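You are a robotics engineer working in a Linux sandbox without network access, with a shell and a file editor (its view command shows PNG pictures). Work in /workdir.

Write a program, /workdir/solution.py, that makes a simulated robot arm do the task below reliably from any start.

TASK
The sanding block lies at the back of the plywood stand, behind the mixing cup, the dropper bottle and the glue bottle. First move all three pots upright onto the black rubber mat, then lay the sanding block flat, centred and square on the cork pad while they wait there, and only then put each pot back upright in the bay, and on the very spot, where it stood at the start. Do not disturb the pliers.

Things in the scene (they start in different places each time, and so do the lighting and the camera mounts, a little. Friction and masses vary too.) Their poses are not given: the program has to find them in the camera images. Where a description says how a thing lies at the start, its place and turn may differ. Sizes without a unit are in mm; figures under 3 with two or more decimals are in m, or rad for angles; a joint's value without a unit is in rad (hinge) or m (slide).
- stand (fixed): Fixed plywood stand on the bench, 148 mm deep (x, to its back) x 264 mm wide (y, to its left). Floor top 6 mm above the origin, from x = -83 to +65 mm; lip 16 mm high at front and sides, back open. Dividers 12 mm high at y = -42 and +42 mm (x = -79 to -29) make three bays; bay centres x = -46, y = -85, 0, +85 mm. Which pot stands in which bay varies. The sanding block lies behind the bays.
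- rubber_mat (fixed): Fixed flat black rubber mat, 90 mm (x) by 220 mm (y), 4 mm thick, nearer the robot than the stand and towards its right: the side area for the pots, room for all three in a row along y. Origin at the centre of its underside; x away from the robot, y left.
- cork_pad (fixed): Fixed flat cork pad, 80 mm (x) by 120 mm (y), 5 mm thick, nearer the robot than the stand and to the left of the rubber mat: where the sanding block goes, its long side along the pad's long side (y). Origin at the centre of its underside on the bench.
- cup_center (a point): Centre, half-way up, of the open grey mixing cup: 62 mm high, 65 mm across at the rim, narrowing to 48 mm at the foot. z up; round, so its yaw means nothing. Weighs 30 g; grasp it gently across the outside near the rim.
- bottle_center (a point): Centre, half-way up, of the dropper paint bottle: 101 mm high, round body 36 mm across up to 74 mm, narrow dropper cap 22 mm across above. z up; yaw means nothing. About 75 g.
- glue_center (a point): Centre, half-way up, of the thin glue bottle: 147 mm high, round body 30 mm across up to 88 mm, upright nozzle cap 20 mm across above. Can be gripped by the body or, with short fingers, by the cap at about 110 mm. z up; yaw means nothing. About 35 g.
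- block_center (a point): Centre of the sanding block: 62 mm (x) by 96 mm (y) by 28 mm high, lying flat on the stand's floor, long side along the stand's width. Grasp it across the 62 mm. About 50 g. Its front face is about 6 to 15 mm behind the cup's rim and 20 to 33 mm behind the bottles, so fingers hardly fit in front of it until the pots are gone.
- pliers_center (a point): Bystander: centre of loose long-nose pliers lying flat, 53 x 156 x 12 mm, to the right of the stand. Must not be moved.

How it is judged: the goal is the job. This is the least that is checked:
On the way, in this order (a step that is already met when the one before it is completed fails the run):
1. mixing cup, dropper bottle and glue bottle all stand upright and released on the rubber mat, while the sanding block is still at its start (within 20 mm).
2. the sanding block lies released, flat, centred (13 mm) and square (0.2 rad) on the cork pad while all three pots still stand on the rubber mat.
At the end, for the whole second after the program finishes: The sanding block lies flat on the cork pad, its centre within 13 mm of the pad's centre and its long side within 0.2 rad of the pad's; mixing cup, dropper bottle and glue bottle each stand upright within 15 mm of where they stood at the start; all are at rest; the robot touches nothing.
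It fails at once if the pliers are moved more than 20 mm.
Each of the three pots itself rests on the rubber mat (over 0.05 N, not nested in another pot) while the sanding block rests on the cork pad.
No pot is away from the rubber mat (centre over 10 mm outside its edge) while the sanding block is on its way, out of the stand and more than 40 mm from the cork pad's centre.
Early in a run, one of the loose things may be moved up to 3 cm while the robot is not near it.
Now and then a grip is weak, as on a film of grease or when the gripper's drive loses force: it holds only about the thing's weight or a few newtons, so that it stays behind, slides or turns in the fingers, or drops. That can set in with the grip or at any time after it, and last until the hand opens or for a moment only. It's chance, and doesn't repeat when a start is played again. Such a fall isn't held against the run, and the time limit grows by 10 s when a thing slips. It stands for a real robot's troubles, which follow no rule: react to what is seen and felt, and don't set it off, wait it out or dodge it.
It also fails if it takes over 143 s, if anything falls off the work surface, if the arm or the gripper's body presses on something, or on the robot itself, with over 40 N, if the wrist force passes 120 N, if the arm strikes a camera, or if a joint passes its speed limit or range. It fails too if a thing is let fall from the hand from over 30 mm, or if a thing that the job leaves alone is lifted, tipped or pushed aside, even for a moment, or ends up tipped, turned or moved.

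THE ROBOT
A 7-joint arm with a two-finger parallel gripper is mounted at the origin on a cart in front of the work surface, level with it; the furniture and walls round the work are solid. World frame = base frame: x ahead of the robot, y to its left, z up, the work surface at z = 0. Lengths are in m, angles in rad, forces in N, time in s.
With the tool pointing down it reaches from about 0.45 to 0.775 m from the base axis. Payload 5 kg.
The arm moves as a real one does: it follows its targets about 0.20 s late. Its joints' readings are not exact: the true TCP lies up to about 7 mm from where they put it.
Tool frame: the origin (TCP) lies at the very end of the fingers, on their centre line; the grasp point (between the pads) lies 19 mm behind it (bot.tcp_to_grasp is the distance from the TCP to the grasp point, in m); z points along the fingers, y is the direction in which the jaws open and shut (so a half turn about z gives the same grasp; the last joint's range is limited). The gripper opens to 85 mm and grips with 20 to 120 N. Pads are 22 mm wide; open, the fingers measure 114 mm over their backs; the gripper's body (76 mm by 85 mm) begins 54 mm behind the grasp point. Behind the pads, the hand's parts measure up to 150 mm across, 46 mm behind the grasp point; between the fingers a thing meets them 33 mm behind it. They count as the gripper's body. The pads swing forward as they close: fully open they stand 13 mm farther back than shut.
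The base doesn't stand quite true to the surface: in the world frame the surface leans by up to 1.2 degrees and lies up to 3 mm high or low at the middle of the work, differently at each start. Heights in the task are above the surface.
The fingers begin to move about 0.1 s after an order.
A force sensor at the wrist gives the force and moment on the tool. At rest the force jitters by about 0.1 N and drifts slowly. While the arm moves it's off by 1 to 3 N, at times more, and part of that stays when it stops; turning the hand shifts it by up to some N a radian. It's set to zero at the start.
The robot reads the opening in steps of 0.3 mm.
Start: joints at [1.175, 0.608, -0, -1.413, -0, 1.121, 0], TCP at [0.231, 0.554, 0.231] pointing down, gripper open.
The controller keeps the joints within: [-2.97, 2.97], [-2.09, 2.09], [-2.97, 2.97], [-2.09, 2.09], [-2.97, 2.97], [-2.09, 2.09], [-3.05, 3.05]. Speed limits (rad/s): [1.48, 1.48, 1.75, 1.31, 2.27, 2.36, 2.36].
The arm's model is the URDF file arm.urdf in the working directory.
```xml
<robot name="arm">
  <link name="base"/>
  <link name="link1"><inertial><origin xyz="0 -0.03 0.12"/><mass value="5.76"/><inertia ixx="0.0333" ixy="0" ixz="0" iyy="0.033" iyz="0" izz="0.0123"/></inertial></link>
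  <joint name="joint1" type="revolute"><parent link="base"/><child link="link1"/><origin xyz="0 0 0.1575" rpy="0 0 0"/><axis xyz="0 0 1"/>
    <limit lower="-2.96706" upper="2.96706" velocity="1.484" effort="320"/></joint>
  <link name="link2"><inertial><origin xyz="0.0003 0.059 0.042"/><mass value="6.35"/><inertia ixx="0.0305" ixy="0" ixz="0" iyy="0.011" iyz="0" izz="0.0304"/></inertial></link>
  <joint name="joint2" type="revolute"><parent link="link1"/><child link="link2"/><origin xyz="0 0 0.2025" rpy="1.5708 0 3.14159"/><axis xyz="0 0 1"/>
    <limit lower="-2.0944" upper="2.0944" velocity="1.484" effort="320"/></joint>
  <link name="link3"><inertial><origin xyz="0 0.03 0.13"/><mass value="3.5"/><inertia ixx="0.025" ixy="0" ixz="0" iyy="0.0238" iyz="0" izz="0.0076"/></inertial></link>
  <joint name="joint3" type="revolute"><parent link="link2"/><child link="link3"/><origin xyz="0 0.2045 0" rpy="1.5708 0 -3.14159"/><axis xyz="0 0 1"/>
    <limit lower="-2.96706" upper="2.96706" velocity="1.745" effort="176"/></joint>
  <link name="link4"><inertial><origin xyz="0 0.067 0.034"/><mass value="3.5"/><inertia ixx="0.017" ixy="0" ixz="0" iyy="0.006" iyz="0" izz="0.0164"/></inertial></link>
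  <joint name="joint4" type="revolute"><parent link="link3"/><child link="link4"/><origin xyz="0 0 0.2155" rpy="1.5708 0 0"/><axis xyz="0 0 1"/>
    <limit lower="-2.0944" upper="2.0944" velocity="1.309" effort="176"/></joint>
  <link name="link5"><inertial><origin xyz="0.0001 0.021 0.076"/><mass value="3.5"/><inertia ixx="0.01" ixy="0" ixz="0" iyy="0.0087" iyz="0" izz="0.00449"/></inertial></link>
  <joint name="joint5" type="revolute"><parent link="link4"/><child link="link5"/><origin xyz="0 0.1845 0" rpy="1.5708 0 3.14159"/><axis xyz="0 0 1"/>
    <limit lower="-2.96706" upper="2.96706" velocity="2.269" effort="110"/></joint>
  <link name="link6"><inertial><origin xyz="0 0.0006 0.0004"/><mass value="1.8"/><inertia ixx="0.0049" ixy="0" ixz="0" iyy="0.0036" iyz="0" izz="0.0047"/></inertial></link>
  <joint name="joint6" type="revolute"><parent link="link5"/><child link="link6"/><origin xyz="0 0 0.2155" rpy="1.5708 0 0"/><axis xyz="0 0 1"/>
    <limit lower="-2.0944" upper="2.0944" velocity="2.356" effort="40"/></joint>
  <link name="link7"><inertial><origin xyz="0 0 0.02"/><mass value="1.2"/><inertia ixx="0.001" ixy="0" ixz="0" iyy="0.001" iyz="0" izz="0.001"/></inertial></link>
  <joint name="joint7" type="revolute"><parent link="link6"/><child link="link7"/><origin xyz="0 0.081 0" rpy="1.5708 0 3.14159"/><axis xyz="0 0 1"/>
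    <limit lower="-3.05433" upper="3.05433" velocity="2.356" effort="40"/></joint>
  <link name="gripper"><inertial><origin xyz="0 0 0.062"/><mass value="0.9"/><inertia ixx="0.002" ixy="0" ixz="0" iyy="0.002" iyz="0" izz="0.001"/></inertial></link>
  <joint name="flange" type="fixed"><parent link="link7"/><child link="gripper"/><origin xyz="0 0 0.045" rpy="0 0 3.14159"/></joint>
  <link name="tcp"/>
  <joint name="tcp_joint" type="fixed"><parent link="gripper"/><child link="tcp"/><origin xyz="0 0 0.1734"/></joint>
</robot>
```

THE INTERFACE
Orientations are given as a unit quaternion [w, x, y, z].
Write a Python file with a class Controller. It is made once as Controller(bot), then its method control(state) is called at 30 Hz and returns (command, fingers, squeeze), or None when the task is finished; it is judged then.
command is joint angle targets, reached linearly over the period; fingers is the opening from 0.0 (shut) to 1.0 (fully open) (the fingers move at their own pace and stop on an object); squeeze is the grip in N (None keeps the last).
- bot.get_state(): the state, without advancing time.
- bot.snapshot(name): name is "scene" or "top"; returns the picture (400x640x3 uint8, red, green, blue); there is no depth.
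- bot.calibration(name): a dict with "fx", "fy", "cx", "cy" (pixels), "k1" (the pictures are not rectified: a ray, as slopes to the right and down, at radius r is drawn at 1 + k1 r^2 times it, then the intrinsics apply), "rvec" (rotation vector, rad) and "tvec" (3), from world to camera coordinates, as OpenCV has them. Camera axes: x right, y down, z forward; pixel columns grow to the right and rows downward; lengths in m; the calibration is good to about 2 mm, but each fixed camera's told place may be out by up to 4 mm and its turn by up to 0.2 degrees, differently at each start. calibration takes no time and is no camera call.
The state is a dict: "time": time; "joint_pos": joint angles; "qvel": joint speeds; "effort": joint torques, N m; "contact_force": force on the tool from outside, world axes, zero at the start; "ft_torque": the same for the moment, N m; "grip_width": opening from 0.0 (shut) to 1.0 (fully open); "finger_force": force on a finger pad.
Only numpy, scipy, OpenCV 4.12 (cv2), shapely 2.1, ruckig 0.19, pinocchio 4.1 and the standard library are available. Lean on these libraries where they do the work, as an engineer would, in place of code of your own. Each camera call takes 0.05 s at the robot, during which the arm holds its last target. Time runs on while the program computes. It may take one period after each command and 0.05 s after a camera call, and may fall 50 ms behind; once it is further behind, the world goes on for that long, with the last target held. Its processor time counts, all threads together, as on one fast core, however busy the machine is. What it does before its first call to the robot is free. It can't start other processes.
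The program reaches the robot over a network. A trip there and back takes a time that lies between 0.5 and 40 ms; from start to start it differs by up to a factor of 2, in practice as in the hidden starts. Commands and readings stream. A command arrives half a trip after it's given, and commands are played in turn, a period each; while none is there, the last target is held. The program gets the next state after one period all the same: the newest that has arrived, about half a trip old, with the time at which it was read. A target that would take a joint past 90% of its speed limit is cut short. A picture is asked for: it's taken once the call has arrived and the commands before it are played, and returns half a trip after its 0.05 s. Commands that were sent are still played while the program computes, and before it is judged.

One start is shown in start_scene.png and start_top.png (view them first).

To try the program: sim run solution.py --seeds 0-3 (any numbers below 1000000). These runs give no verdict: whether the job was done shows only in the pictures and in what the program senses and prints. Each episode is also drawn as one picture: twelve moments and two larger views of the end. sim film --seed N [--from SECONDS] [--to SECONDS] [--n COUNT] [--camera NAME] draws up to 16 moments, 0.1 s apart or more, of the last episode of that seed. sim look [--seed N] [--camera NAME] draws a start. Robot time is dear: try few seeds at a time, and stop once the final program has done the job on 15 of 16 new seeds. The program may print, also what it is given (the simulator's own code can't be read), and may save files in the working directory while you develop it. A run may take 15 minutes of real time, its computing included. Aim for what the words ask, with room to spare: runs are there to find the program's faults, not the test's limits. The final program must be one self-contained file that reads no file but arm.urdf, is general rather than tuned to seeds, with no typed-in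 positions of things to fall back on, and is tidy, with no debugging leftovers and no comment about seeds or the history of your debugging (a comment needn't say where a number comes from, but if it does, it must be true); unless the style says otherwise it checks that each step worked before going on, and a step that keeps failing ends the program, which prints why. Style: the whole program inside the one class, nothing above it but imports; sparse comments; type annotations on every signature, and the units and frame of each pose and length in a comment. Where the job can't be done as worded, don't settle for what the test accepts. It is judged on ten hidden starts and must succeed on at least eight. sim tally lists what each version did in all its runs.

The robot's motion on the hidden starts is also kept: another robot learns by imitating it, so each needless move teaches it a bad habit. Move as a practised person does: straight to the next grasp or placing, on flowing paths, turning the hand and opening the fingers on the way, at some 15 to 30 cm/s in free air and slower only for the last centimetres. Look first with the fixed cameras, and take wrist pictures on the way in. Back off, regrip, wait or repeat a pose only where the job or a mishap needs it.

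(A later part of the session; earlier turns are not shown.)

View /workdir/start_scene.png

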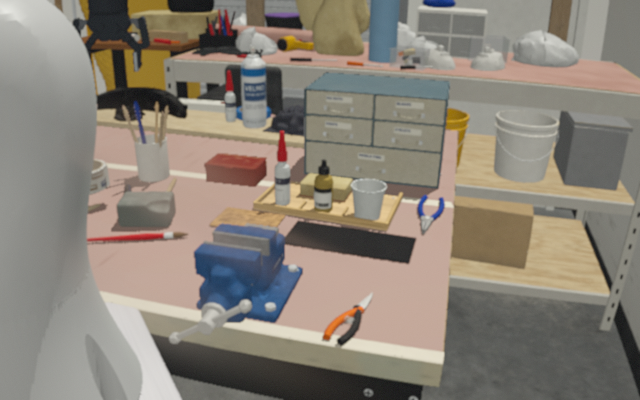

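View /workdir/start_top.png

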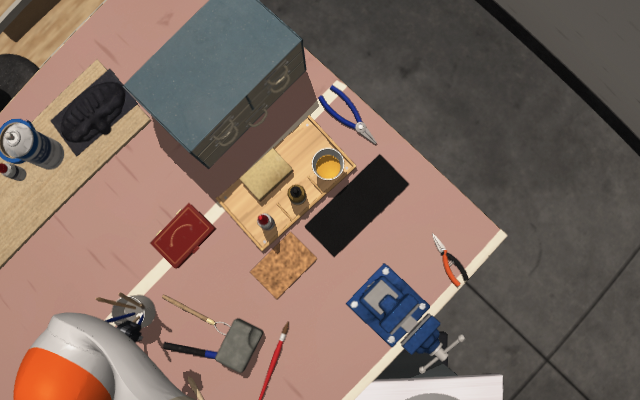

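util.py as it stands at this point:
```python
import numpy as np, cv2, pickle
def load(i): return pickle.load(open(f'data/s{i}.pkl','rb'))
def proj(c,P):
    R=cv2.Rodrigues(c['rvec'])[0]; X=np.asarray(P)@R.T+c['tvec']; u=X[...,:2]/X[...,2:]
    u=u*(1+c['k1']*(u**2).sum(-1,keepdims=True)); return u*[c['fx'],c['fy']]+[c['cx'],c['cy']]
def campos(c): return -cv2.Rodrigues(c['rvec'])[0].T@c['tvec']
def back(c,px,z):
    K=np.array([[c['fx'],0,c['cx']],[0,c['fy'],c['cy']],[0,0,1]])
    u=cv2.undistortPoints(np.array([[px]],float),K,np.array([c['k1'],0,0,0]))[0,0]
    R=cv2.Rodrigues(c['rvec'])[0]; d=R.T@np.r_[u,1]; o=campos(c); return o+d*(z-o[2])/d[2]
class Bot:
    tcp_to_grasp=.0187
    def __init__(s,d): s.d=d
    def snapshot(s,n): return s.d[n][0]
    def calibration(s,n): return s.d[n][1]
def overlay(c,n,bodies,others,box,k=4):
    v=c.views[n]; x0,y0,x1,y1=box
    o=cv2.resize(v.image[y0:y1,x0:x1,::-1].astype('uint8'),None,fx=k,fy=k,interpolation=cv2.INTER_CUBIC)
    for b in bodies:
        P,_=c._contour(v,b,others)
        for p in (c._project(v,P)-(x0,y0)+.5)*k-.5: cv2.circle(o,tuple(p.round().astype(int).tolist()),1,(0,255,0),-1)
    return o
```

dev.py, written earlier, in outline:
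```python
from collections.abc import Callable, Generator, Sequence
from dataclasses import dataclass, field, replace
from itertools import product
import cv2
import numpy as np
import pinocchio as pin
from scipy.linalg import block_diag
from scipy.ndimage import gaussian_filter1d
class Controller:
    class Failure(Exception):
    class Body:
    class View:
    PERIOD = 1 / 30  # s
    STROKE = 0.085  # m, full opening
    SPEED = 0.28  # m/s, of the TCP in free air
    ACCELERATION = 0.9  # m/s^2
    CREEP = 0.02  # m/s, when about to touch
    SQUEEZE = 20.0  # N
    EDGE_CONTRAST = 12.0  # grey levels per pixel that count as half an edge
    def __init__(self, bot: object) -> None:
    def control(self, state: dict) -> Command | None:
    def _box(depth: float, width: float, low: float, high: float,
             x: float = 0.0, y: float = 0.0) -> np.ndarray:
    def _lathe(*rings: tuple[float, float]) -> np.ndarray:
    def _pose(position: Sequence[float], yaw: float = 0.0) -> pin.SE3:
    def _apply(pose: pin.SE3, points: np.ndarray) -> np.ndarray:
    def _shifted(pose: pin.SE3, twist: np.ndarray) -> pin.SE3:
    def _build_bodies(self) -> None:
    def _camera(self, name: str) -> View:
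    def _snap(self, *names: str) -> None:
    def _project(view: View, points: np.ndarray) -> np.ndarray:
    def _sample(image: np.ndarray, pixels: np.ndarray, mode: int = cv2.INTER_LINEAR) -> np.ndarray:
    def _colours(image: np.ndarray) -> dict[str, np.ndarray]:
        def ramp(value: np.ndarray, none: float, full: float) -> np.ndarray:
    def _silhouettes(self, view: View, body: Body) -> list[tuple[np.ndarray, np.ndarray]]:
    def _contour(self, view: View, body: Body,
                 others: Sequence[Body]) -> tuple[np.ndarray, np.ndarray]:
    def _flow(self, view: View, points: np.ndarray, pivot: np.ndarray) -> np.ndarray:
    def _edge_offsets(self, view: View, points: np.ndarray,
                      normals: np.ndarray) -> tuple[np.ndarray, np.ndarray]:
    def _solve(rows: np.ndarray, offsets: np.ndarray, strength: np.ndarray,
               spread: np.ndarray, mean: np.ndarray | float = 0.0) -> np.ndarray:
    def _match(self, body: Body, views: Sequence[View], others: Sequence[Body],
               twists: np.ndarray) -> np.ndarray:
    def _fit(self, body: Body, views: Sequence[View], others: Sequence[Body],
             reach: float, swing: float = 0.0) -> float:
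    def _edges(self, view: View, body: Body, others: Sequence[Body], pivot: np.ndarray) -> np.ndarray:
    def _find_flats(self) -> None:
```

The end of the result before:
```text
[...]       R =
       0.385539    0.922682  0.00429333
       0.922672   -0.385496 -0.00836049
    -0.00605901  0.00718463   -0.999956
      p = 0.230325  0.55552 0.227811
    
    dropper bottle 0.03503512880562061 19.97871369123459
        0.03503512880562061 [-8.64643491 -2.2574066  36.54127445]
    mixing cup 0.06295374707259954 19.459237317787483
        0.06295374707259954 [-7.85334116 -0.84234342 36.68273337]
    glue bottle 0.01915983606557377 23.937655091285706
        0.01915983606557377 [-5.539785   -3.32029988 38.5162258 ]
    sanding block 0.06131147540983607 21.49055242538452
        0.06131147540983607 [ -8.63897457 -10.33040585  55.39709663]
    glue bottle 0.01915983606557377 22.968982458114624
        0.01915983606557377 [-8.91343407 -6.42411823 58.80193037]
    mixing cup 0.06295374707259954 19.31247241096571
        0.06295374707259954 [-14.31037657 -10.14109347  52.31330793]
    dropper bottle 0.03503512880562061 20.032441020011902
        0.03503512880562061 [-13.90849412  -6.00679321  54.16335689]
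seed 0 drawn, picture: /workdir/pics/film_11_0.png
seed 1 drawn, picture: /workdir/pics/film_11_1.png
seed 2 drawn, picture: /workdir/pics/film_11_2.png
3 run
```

```bash
cd /workdir; python3 -c "import matplotlib" ; cat >> util.py <<'E'
import pinocchio as pin
np.set_printoptions(suppress=True,linewidth=200,precision=4)
def snaps(tag):
    f=open(f'data/r{tag}.snaps','rb'); S=[]
    while True:
        try: S.append(pickle.load(f))
        except EOFError: return S
def restore(C,s):
    c=C(Bot({k:(s['img'].get(k),s['cam'][k][0]) for k in s['cam']}))
    for k in s['cam']: c.views[k].pose=pin.SE3(s['cam'][k][1])
    c._snap(*s['img']); c.state=s['state']; c.joints=c.state['joint_pos']; c.base=pin.SE3(s['base']); c.tcp_error=s['err'].copy()
    for b in [c.stand,c.mat,c.cork,*c.loose]: b.pose=pin.SE3(s['poses'][b.name])
    return c
E
cat > t2.py <<'E'
from util import *; from dev import _Base as C
L=np.load('data/r88811.npy')
for r in L[60:250:2]: print('%.2f'%r[0],(r[1:7]*1000).round(1),r[7:10].round(2),(r[10:12]*1000).round(1),r[12].round(1))
S=snaps('88811'); R=[];T=[]
for i in (1,2,3,5,6,7,10,11,14,15,16,17):
    c=restore(C,S[i]); v=c.views['scene']; p=c._project(v,c._tcp().translation).astype(int)
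    g=c._gap(); t=-c._setback(g)
    h=c.Body('h',[(c._box(.022,.008,t-.038,t,0,s*(g/2+.004)),'') for s in(-1,1)],pose=c._tcp())
    R.append(overlay(c,'scene',[h],[],(p[0]-32,p[1]-70,p[0]+32,p[1]+40),5))
    T.append(S[i]['img']['top'][60:360,160:480,::-1])
cv2.imwrite('pics/A.png',np.vstack([np.hstack(R[:6]),np.hstack(T[:6]),np.hstack(R[6:]),np.hstack(T[6:])]))
E
python3 t2.py
```

View /workdir/pics/A.png

View /workdir/pics/film_11_0.png

```text
2.33 [504.4 286.3 135.3 467.  323.5 150.6] [ 2.69 -1.93  0.41] [85.1 85. ] 0.0
2.39 [514.5 276.4 131.1 477.1 313.7 146.6] [ 2.18 -3.65 -0.46] [85.1 85. ] 0.0
2.46 [524.7 266.5 126.8 487.3 303.8 142.5] [ 2.28 -3.16 -0.48] [85.1 85. ] 0.0
2.52 [534.8 256.7 122.4 497.4 293.9 138.4] [ 1.48 -3.75 -0.14] [85.1 85. ] 0.0
2.59 [544.9 246.8 117.8 507.6 284.  134.2] [ 1.73 -3.85  0.09] [85.1 85. ] 0.0
2.66 [554.9 237.  113.1 517.7 274.1 129.9] [ 2.65 -3.75 -0.1 ] [85.1 85. ] 0.0
2.73 [565.  227.3 108.1 527.9 264.3 125.5] [ 3.07 -3.26 -1.2 ] [85.1 85. ] 0.0
2.79 [574.3 218.2 103.1 538.  254.4 121. ] [ 2.8  -3.89 -0.89] [85.1 85. ] 0.0
2.86 [581.9 210.7  98.4 548.  244.6 116.4] [ 2.45 -4.93  0.25] [85.1 85. ] 0.0
2.92 [587.4 205.4  94.3 557.9 235.  111.6] [ 3.59 -4.96 -0.13] [85.1 85. ] 0.0
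2.99 [590.7 202.2  90.7 567.1 225.9 106.8] [ 2.6  -6.38  0.1 ] [85.1 85. ] 0.0
3.06 [592.4 200.5  87.5 575.1 218.  102.1] [ 3.02 -5.45  0.68] [85.1 85. ] 0.0
3.12 [592.8 200.1  85.1 581.4 211.7  97.9] [ 2.87 -5.52 -0.35] [85.1 85. ] 0.0
3.19 [592.9 200.1  83.8 586.  207.   93.9] [ 2.63 -6.17  0.01] [85.1 85. ] 0.0
3.26 [592.9 200.1  83.1 589.  203.9  90.5] [ 2.88 -5.49 -0.23] [85.1 85. ] 0.0
3.33 [592.9 200.1  83.  590.7 202.1  87.8] [ 2.7  -5.9  -0.48] [85.1 85. ] 0.0
3.39 [592.9 200.1  83.  591.7 201.1  85.8] [ 1.93 -5.39 -0.21] [85.1 85. ] 0.0
3.46 [592.9 200.1  83.  592.2 200.6  84.5] [ 1.95 -5.1  -0.12] [85.1 85. ] 0.0
3.52 [592.9 200.1  83.  592.5 200.3  83.8] [ 2.07 -5.06 -0.36] [85.1 85. ] 0.0
3.59 [592.9 200.1  83.  592.7 200.2  83.4] [ 1.77 -4.92 -0.06] [85.1 85. ] 0.0
3.81 [592.9 200.1  81.9 592.9 200.1  83.1] [ 1.79 -5.06 -0.23] [85.1 85. ] 0.0
3.88 [592.9 200.1  77.8 592.9 200.1  83. ] [ 1.92 -5.08  0.02] [85.1 85. ] 0.0
3.94 [592.9 200.1  69.9 592.9 200.1  82.7] [ 1.75 -4.93  0.24] [85.1 85. ] 0.0
4.01 [592.9 200.1  59.9 593.  200.1  81.3] [ 1.9  -4.74  0.95] [85.1 85. ] 0.0
4.08 [592.9 200.1  51.7 593.  200.1  77.9] [ 2.23 -5.35  1.58] [85.1 85. ] 0.0
4.14 [592.9 200.1  46.3 593.1 200.1  72.1] [ 2.04 -5.98  0.47] [85.1 85. ] 0.0
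4.21 [592.9 200.1  42.9 593.  200.1  64.9] [ 2.48 -5.34  0.38] [85.1 85. ] 0.0
4.28 [592.9 200.1  40.8 593.  200.   57.8] [ 2.21 -5.28 -0.07] [85.1 85. ] 0.0
4.34 [592.9 200.1  40.1 592.9 200.   51.9] [ 1.7  -5.35 -0.94] [85.1 85. ] 0.0
4.41 [592.9 200.   40.  592.9 200.   47.3] [ 1.65 -4.68 -0.51] [85.1 85. ] 0.0
4.47 [592.9 200.   40.  592.8 200.   44.2] [ 2.17 -4.76 -0.79] [85.1 85. ] 0.0
4.54 [592.9 200.   40.  592.8 200.   42.3] [ 2.11 -4.92 -0.41] [85.1 85. ] 0.0
4.61 [592.9 200.   40.  592.8 200.   41.2] [ 1.97 -5.04 -0.09] [85.1 85. ] 0.0
4.67 [592.9 200.   40.  592.8 200.   40.6] [ 1.91 -5.21 -0.25] [85.1 85. ] 0.0
4.89 [592.9 200.   40.  592.9 200.   40.1] [ 1.97 -5.11 -0.04] [85.1  0. ] 0.0
4.96 [592.9 200.   40.  592.9 200.   40. ] [ 1.94 -5.08  0.  ] [85.1  0. ] 0.0
5.03 [592.9 200.   40.  592.9 200.1  40. ] [ 1.9  -5.08 -0.06] [80.5  0. ] 0.0
5.09 [592.9 200.   40.  592.9 200.   40. ] [ 1.97 -5.11  0.04] [71.7  0. ] 0.0
5.16 [592.9 200.   40.  592.9 200.1  40. ] [ 0.32 -5.55 16.95] [63.2  0. ] 17.7
5.22 [592.9 200.   40.  593.  200.1  40.3] [-0.42 -5.77  9.12] [63.2  0. ] 19.7
5.29 [592.9 200.   40.  593.  200.1  40.3] [-0.45 -5.83  9.34] [63.2  0. ] 19.7
5.36 [592.9 200.   40.  593.  200.1  40.3] [-0.42 -5.82  9.4 ] [63.2  0. ] 19.7
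5.42 [592.9 200.   40.  593.  200.1  40.3] [-0.41 -5.88  9.29] [63.2  0. ] 19.7
5.49 [592.9 200.   40.  593.  200.1  40.3] [-0.32 -5.87  9.41] [63.2  0. ] 19.7
5.71 [592.9 200.   40.4 593.  200.1  40.3] [-0.41 -5.85  9.37] [63.2  0. ] 19.7
5.78 [592.9 200.   42.7 593.  200.1  40.3] [-0.42 -5.85  9.49] [63.2  0. ] 19.7
5.84 [592.8 199.6  48.4 592.9 200.1  40.3] [ 0.37 -5.64  5.74] [63.2  0. ] 20.5
5.91 [592.  197.   55.5 592.8 200.1  40.9] [ 2.   -5.27 -0.95] [63.  0.] 22.1
5.97 [590.  190.2  61.2 592.7 199.9  43. ] [ 2.21 -5.13 -1.05] [63.  0.] 22.1
6.04 [586.8 178.9  64.8 592.5 199.2  47. ] [ 2.58 -4.38 -0.7 ] [63.  0.] 22.1
6.11 [582.4 163.6  66.5 591.8 196.6  52. ] [ 2.51 -3.52 -0.22] [63.  0.] 22.1
6.17 [577.3 146.1  66.3 590.4 191.2  56.9] [ 2.1  -3.53  0.84] [63.  0.] 22.1
6.24 [572.3 128.8  64.4 587.9 182.2  60.8] [ 1.81 -3.57  0.6 ] [63.  0.] 22.1
6.31 [568.1 114.2  61.1 584.6 169.8  63.4] [ 1.45 -4.58  0.26] [63.  0.] 22.1
6.38 [565.1 103.8  56.6 580.6 155.2  64.3] [ 2.45 -4.85  0.14] [63.  0.] 22.1
6.44 [563.4  98.   51.3 576.4 139.9  63.6] [ 1.45 -5.52 -0.17] [63.  0.] 22.1
6.51 [562.8  95.9  46.7 572.4 125.9  61.4] [ 0.29 -6.72 -0.04] [63.  0.] 22.1
6.58 [562.7  95.4  43.6 569.  114.5  58.1] [ 0.93 -6.99  0.06] [63.  0.] 22.1
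6.64 [562.7  95.3  41.5 566.5 106.5  54. ] [ 1.87 -6.71 -0.23] [63.  0.] 22.1
6.71 [562.6  95.2  40.  564.8 101.5  50.1] [ 2.28 -6.02 -0.05] [63.  0.] 22.1
6.78 [562.6  95.2  38.7 563.8  98.6  46.7] [ 1.64 -5.87 -0.59] [63.  0.] 22.1
6.84 [562.6  95.2  37.4 563.3  97.   44. ] [ 2.04 -5.55 -0.33] [63.  0.] 22.1
6.91 [562.6  95.2  36.4 563.   96.2  41.9] [ 1.62 -5.03 -0.04] [63.  0.] 22.1
6.97 [562.6  95.2  36.  562.8  95.7  40.1] [ 1.97 -5.15 -0.2 ] [63.  0.] 22.1
7.04 [562.6  95.2  36.  562.7  95.5  38.7] [ 1.96 -5.25 -0.29] [63.  0.] 22.1
7.11 [562.6  95.2  36.  562.7  95.3  37.6] [ 1.82 -4.89 -0.27] [63.  0.] 22.1
7.17 [562.6  95.2  36.  562.9  95.2  37. ] [ 0.49 -7.5  15.34] [63.  0.] 22.8
7.24 [562.6  95.2  36.  562.9  95.2  36.9] [-1.93 -7.37 23.31] [63.  0.] 23.2
7.31 [562.6  95.2  36.  562.9  95.1  36.9] [-3.14 -7.59 27.33] [63.  0.] 23.4
7.53 [562.6  95.2  36.  563.   95.1  36.8] [-4.32 -8.6  31.41] [63. 85.] 23.6
7.59 [562.6  95.2  36.  563.   95.1  36.8] [-4.38 -8.59 31.58] [63. 85.] 23.6
7.66 [562.6  95.2  36.  563.   95.1  36.8] [-0.38 -7.   14.64] [63.5 85. ] 6.9
7.72 [562.6  95.2  36.  562.8  95.2  36.2] [ 1.72 -4.95 -0.28] [72.3 85. ] 0.0
7.79 [562.6  95.2  36.  562.7  95.2  36. ] [ 2.08 -4.99 -0.08] [81. 85.] 0.0
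7.86 [562.6  95.2  36.  562.7  95.2  36. ] [ 2.05 -5.06  0.06] [84.9 85. ] 0.0
7.92 [562.6  95.2  36.  562.6  95.2  36. ] [ 2.06 -5.    0.11] [85.1 85. ] 0.0
7.99 [562.6  95.2  36.  562.6  95.2  36. ] [ 2.07 -5.1   0.02] [85.1 85. ] 0.0
8.21 [562.6  95.2  36.4 562.6  95.2  36. ] [ 2.08 -5.01  0.14] [85.1 85. ] 0.0
8.28 [562.6  95.2  38.8 562.6  95.2  36. ] [ 2.17 -4.99 -0.04] [85.1 85. ] 0.0
8.34 [562.6  95.4  44.7 562.6  95.2  36.1] [ 2.01 -5.07 -0.01] [85.1 85. ] 0.0
8.41 [562.4  96.8  54.6 562.6  95.3  36.8] [ 1.99 -5.22 -0.6 ] [85.1 85. ] 0.0
8.47 [561.7 102.   67.5 562.5  95.3  39.1] [ 1.7  -5.4  -1.06] [85.1 85. ] 0.0
8.54 [560.3 111.7  81.6 562.4  95.8  43.9] [ 2.12 -5.55 -1.74] [85.1 85. ] 0.0
8.61 [558.6 124.2  95.2 562.2  97.4  51.6] [ 2.09 -7.17 -2.2 ] [85.1 85. ] 0.0
8.68 [556.6 138.  107.6 561.8 101.7  61.9] [ 2.45 -7.23 -1.56] [85.1 85. ] 0.0
8.74 [554.6 152.5 119.2 561.  109.   73.7] [ 3.03 -6.47 -0.05] [85.1 85. ] 0.0
8.81 [552.4 167.5 130.  559.8 119.   86.1] [ 2.54 -6.   -0.76] [85.1 85. ] 0.0
8.88 [550.2 183.1 140.  558.3 130.8  98.4] [ 1.79 -5.99 -0.82] [85.1 52. ] 0.0
8.94 [547.9 199.3 149.1 556.6 144.  110.1] [ 1.09 -6.31 -0.09] [85.1 52. ] 0.0
9.01 [545.6 215.9 156.7 554.6 158.2 121.3] [ 2.47 -5.65  1.06] [84.6 52. ] 0.0
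9.07 [543.3 231.8 161.7 552.6 173.2 131.7] [ 1.84 -6.15  0.82] [76.1 52. ] 0.0
9.14 [541.4 245.  162.9 550.4 188.7 141.2] [ 2.58 -5.59  1.17] [67.1 52. ] 0.0
9.21 [540.1 254.9 160.4 548.2 204.6 149.2] [ 1.23 -6.1   0.01] [57.5 52. ] 0.0
9.28 [539.1 262.  154.3 546.  219.9 155. ] [ 2.1  -4.62  1.63] [52. 52.] 0.0
9.34 [538.4 266.7 144.  543.9 233.5 158. ] [ 2.26 -4.02  1.4 ] [52. 52.] 0.0
Traceback (most recent call last):
  File "<string>", line 1, in <module>
    import matplotlib
ModuleNotFoundError: No module named 'matplotlib'
```

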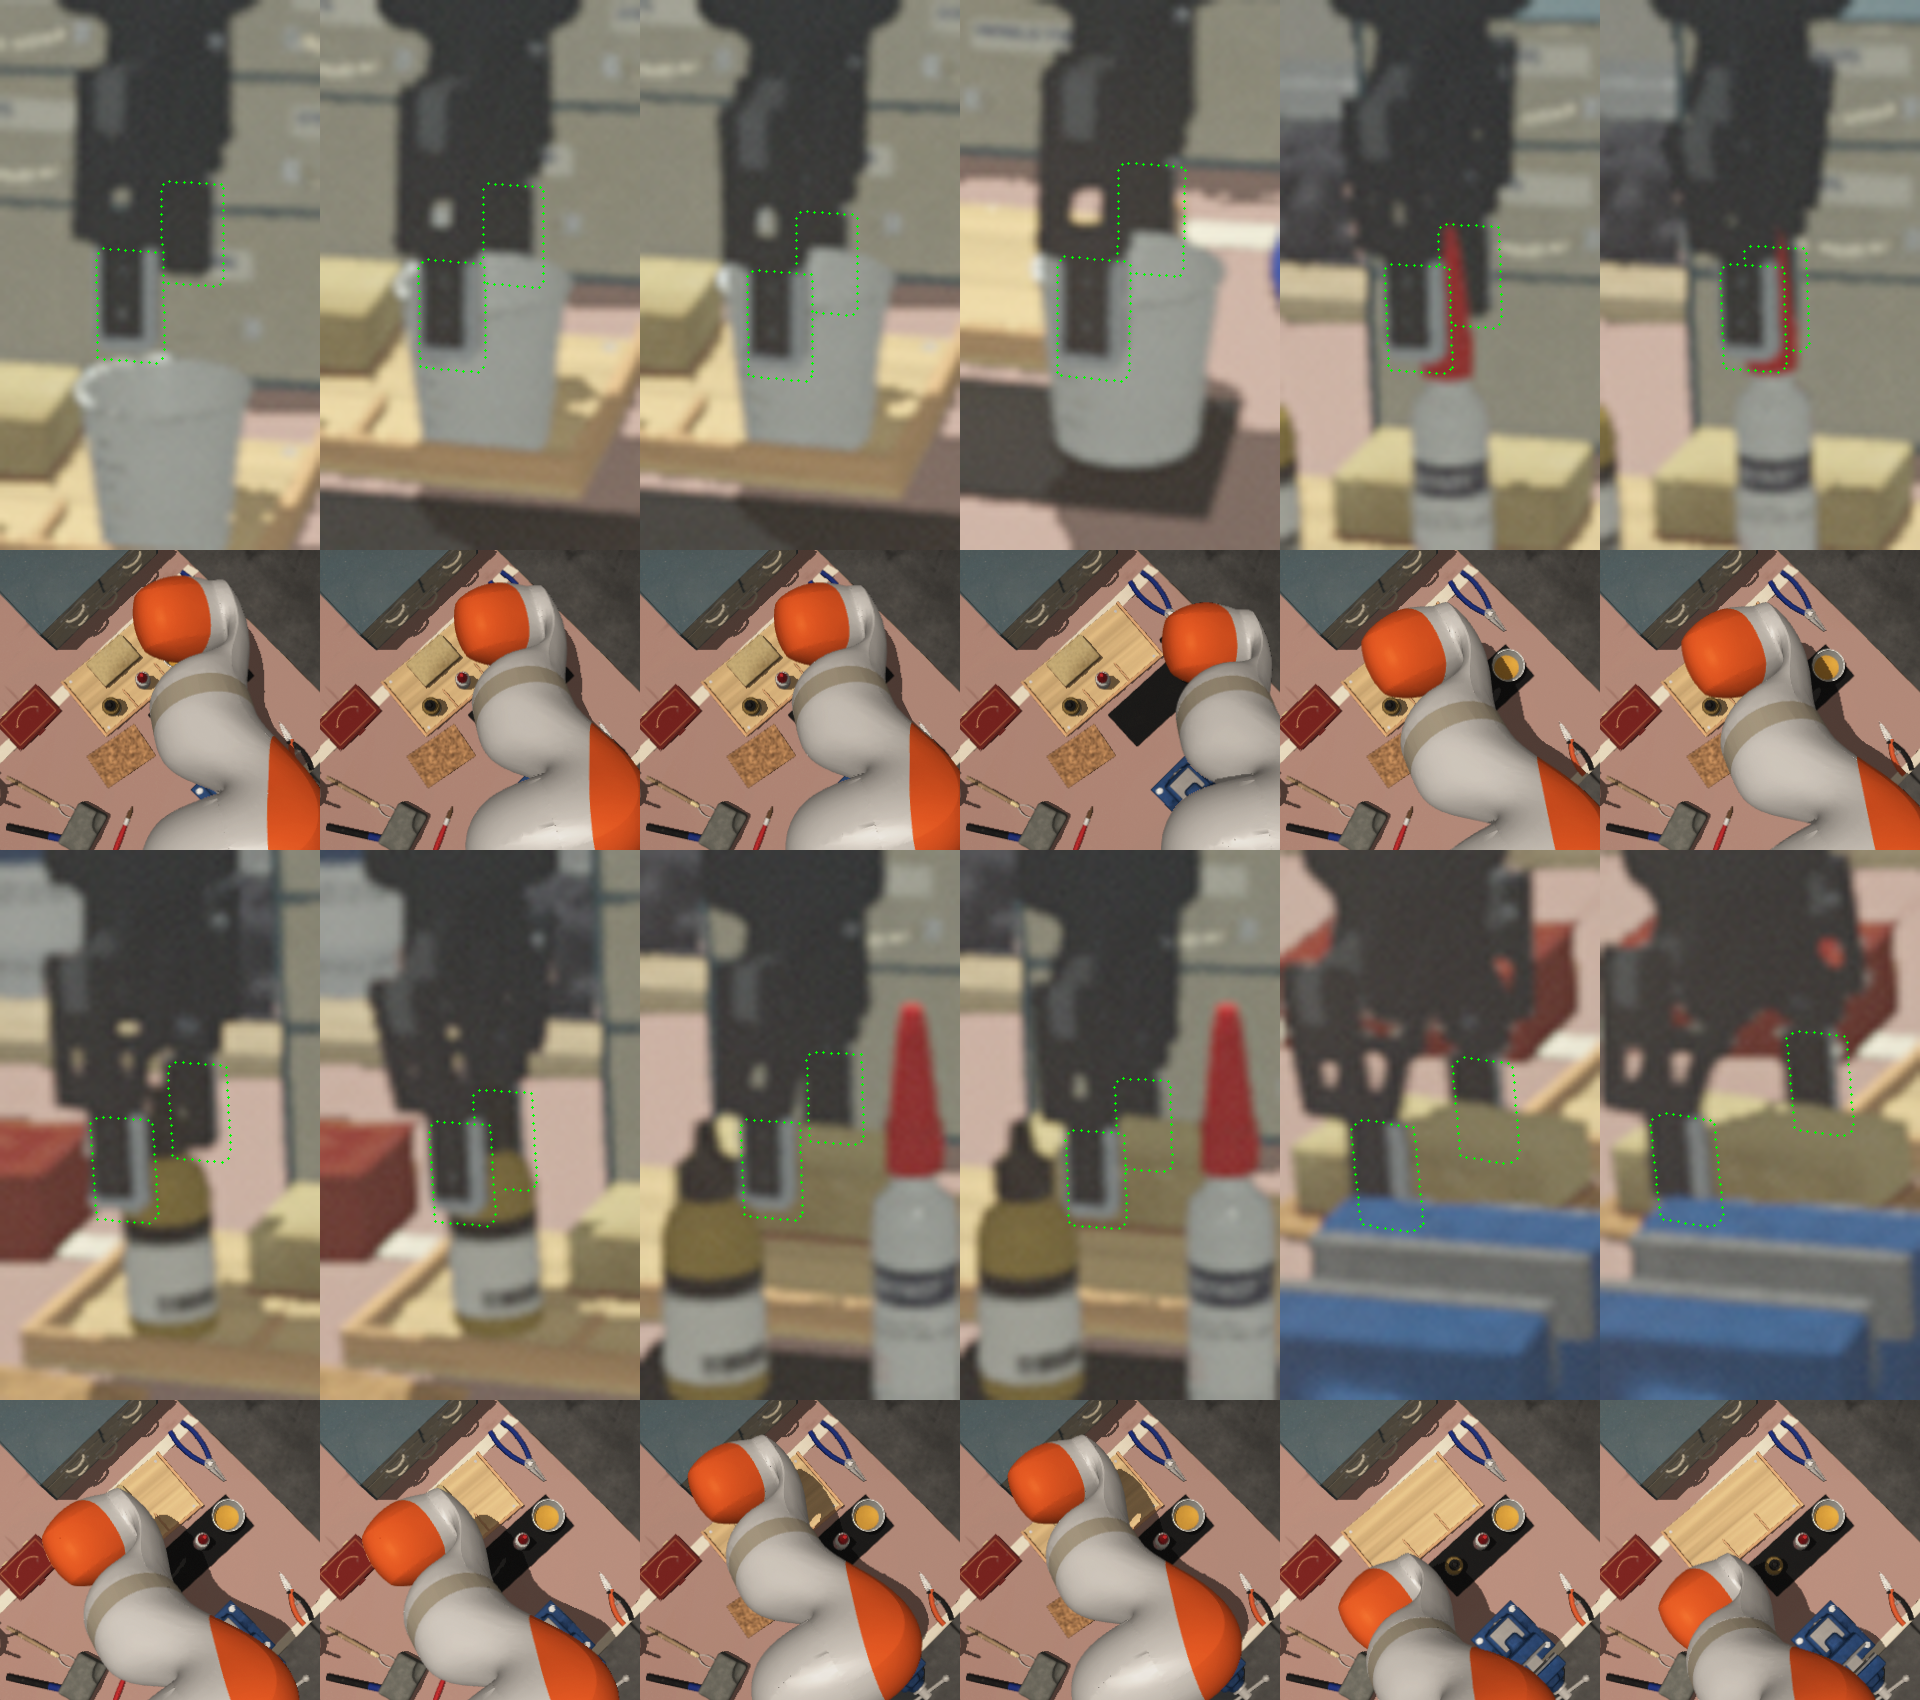

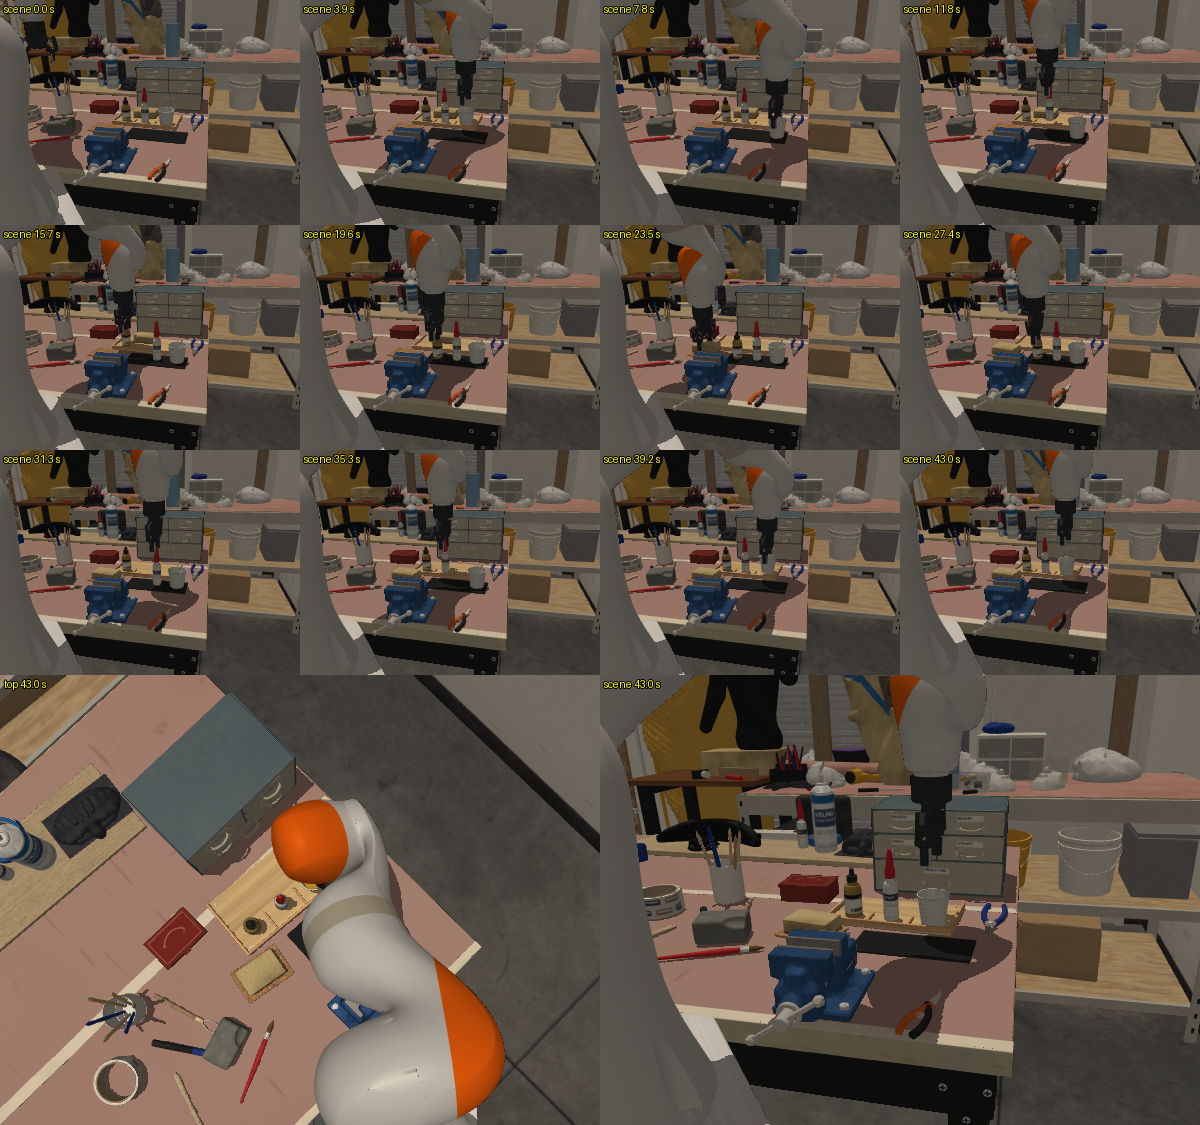

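```bash
cd /workdir; cat > t3.py <<'E'
from util import *; from dev import _Base as C
from itertools import product
R=[]
def fit(c,h,oth):
    v=c.views['scene']; p0=h.pose.translation.copy()
    sh=np.array(list(product(np.arange(-0.012,0.0121,0.001),repeat=2))); tw=np.pad(sh@v.pose.rotation[:,:2].T,((0,0),(0,3)))
    m=c._match(h,[v],oth,tw); h.pose=c._shifted(h.pose,tw[m.argmax()])
    far=np.linalg.norm(sh-sh[m.argmax()],axis=1)>.005
    for _ in range(2):
        e=c._edges(v,h,oth,h.pose.translation); h.pose=c._shifted(h.pose,c._solve(e[:,:6],*e[:,6:].T,np.r_[[.004]*3,[1e-9]*3]))
    return ((h.pose.translation-p0)@v.pose.rotation[:,:2]*1000).round(1),m.max().round(2),m[far].max().round(2)
for tag in('88811','08198','39243'):
  S=snaps(tag)
  for i in (1,2,5,6,9,10,13,14,len(S)-1):
    c=restore(C,S[i]); v=c.views['scene']; T=c._tcp(); p=c._project(v,T.translation).astype(int)
    g=c._gap(); t=-c._setback(g); s=np.sign(T.actInv(v.pose).translation[1])
    h=c.Body('h',[(c._box(.022,.001,t-.037,t,0,-s*(g/2)),''),(c._box(.013,.003,t-.037,t-.003,0,s*(g/2+.009)),'')],pose=T)
    print(tag,i,fit(c,h,c.loose))
    if i in(1,6,10): R.append(overlay(c,'scene',[h],c.loose,(p[0]-28,p[1]-45,p[0]+28,p[1]+15),10))
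cv2.imwrite('pics/A.png',np.vstack([np.hstack(R[:3]),np.hstack(R[3:6]),np.hstack(R[6:])]))
cv2.imwrite('pics/B.png',np.vstack([np.hstack([snaps(t)[i]['img']['top'][60:360,160:480,::-1] for i in (9,13,18,21,22)]) for t in ('88811','08198','39243')]))
d=load(0); 
for z in (.18,.2,.22,.24): X=back(d['top'][1],(303,39),z); print(z,X,proj(d['scene'][1],X))
cv2.imwrite('pics/C.png',np.vstack([d['top'][0],d['scene'][0]])[...,::-1])
E
python3 t3.py
```

View /workdir/pics/A.png

View /workdir/pics/B.png

View /workdir/pics/C.png

```text
88811 1 (array([-1.9, -5.5]), np.float64(0.46), np.float64(0.41))
88811 2 (array([-2.2, -6. ]), np.float64(0.42), np.float64(0.36))
88811 5 (array([-1.4, -5.9]), np.float64(0.44), np.float64(0.39))
88811 6 (array([-2.5, -6.7]), np.float64(0.53), np.float64(0.44))
88811 9 (array([-1.8, -6. ]), np.float64(0.53), np.float64(0.47))
88811 10 (array([-2.5, -7. ]), np.float64(0.48), np.float64(0.44))
88811 13 (array([-2.1, -5.9]), np.float64(0.51), np.float64(0.47))
88811 14 (array([-2.3, -6.6]), np.float64(0.42), np.float64(0.4))
88811 30 (array([-1.7, -9.9]), np.float64(0.47), np.float64(0.38))
08198 1 (array([-6., -7.]), np.float64(0.49), np.float64(0.43))
08198 2 (array([-5.8, -6.5]), np.float64(0.5), np.float64(0.45))
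08198 5 (array([-5.2, -1.2]), np.float64(0.48), np.float64(0.47))
08198 6 (array([-6.2, -6.5]), np.float64(0.5), np.float64(0.43))
08198 9 (array([-4.9, -6.2]), np.float64(0.51), np.float64(0.44))
08198 10 (array([-6.9, -6.5]), np.float64(0.54), np.float64(0.49))
08198 13 (array([-5.4, -6.3]), np.float64(0.57), np.float64(0.52))
08198 14 (array([-7.5, -9.4]), np.float64(0.35), np.float64(0.34))
08198 30 (array([ -5.7, -11. ]), np.float64(0.48), np.float64(0.41))
39243 1 (array([-3.7, -7.3]), np.float64(0.49), np.float64(0.44))
39243 2 (array([-3.7, -7.5]), np.float64(0.53), np.float64(0.49))
39243 5 (array([-3. , -7.4]), np.float64(0.53), np.float64(0.46))
39243 6 (array([-3.7, -7.4]), np.float64(0.5), np.float64(0.45))
39243 9 (array([-2.9, -6.8]), np.float64(0.47), np.float64(0.37))
39243 10 (array([-4.2, -7.5]), np.float64(0.57), np.float64(0.48))
39243 13 (array([-3.2, -6.9]), np.float64(0.57), np.float64(0.52))
39243 14 (array([-4. , -8.3]), np.float64(0.5), np.float64(0.46))
39243 30 (array([ -3.3, -11.4]), np.float64(0.47), np.float64(0.4))
0.18 [0.8114 0.2652 0.18  ] [422.9942 106.1675]
0.2 [0.8048 0.2644 0.2   ] [421.0507  97.161 ]
0.22 [0.7982 0.2637 0.22  ] [419.0623  88.0024]
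0.24 [0.7915 0.2629 0.24  ] [417.028   78.6909]
```

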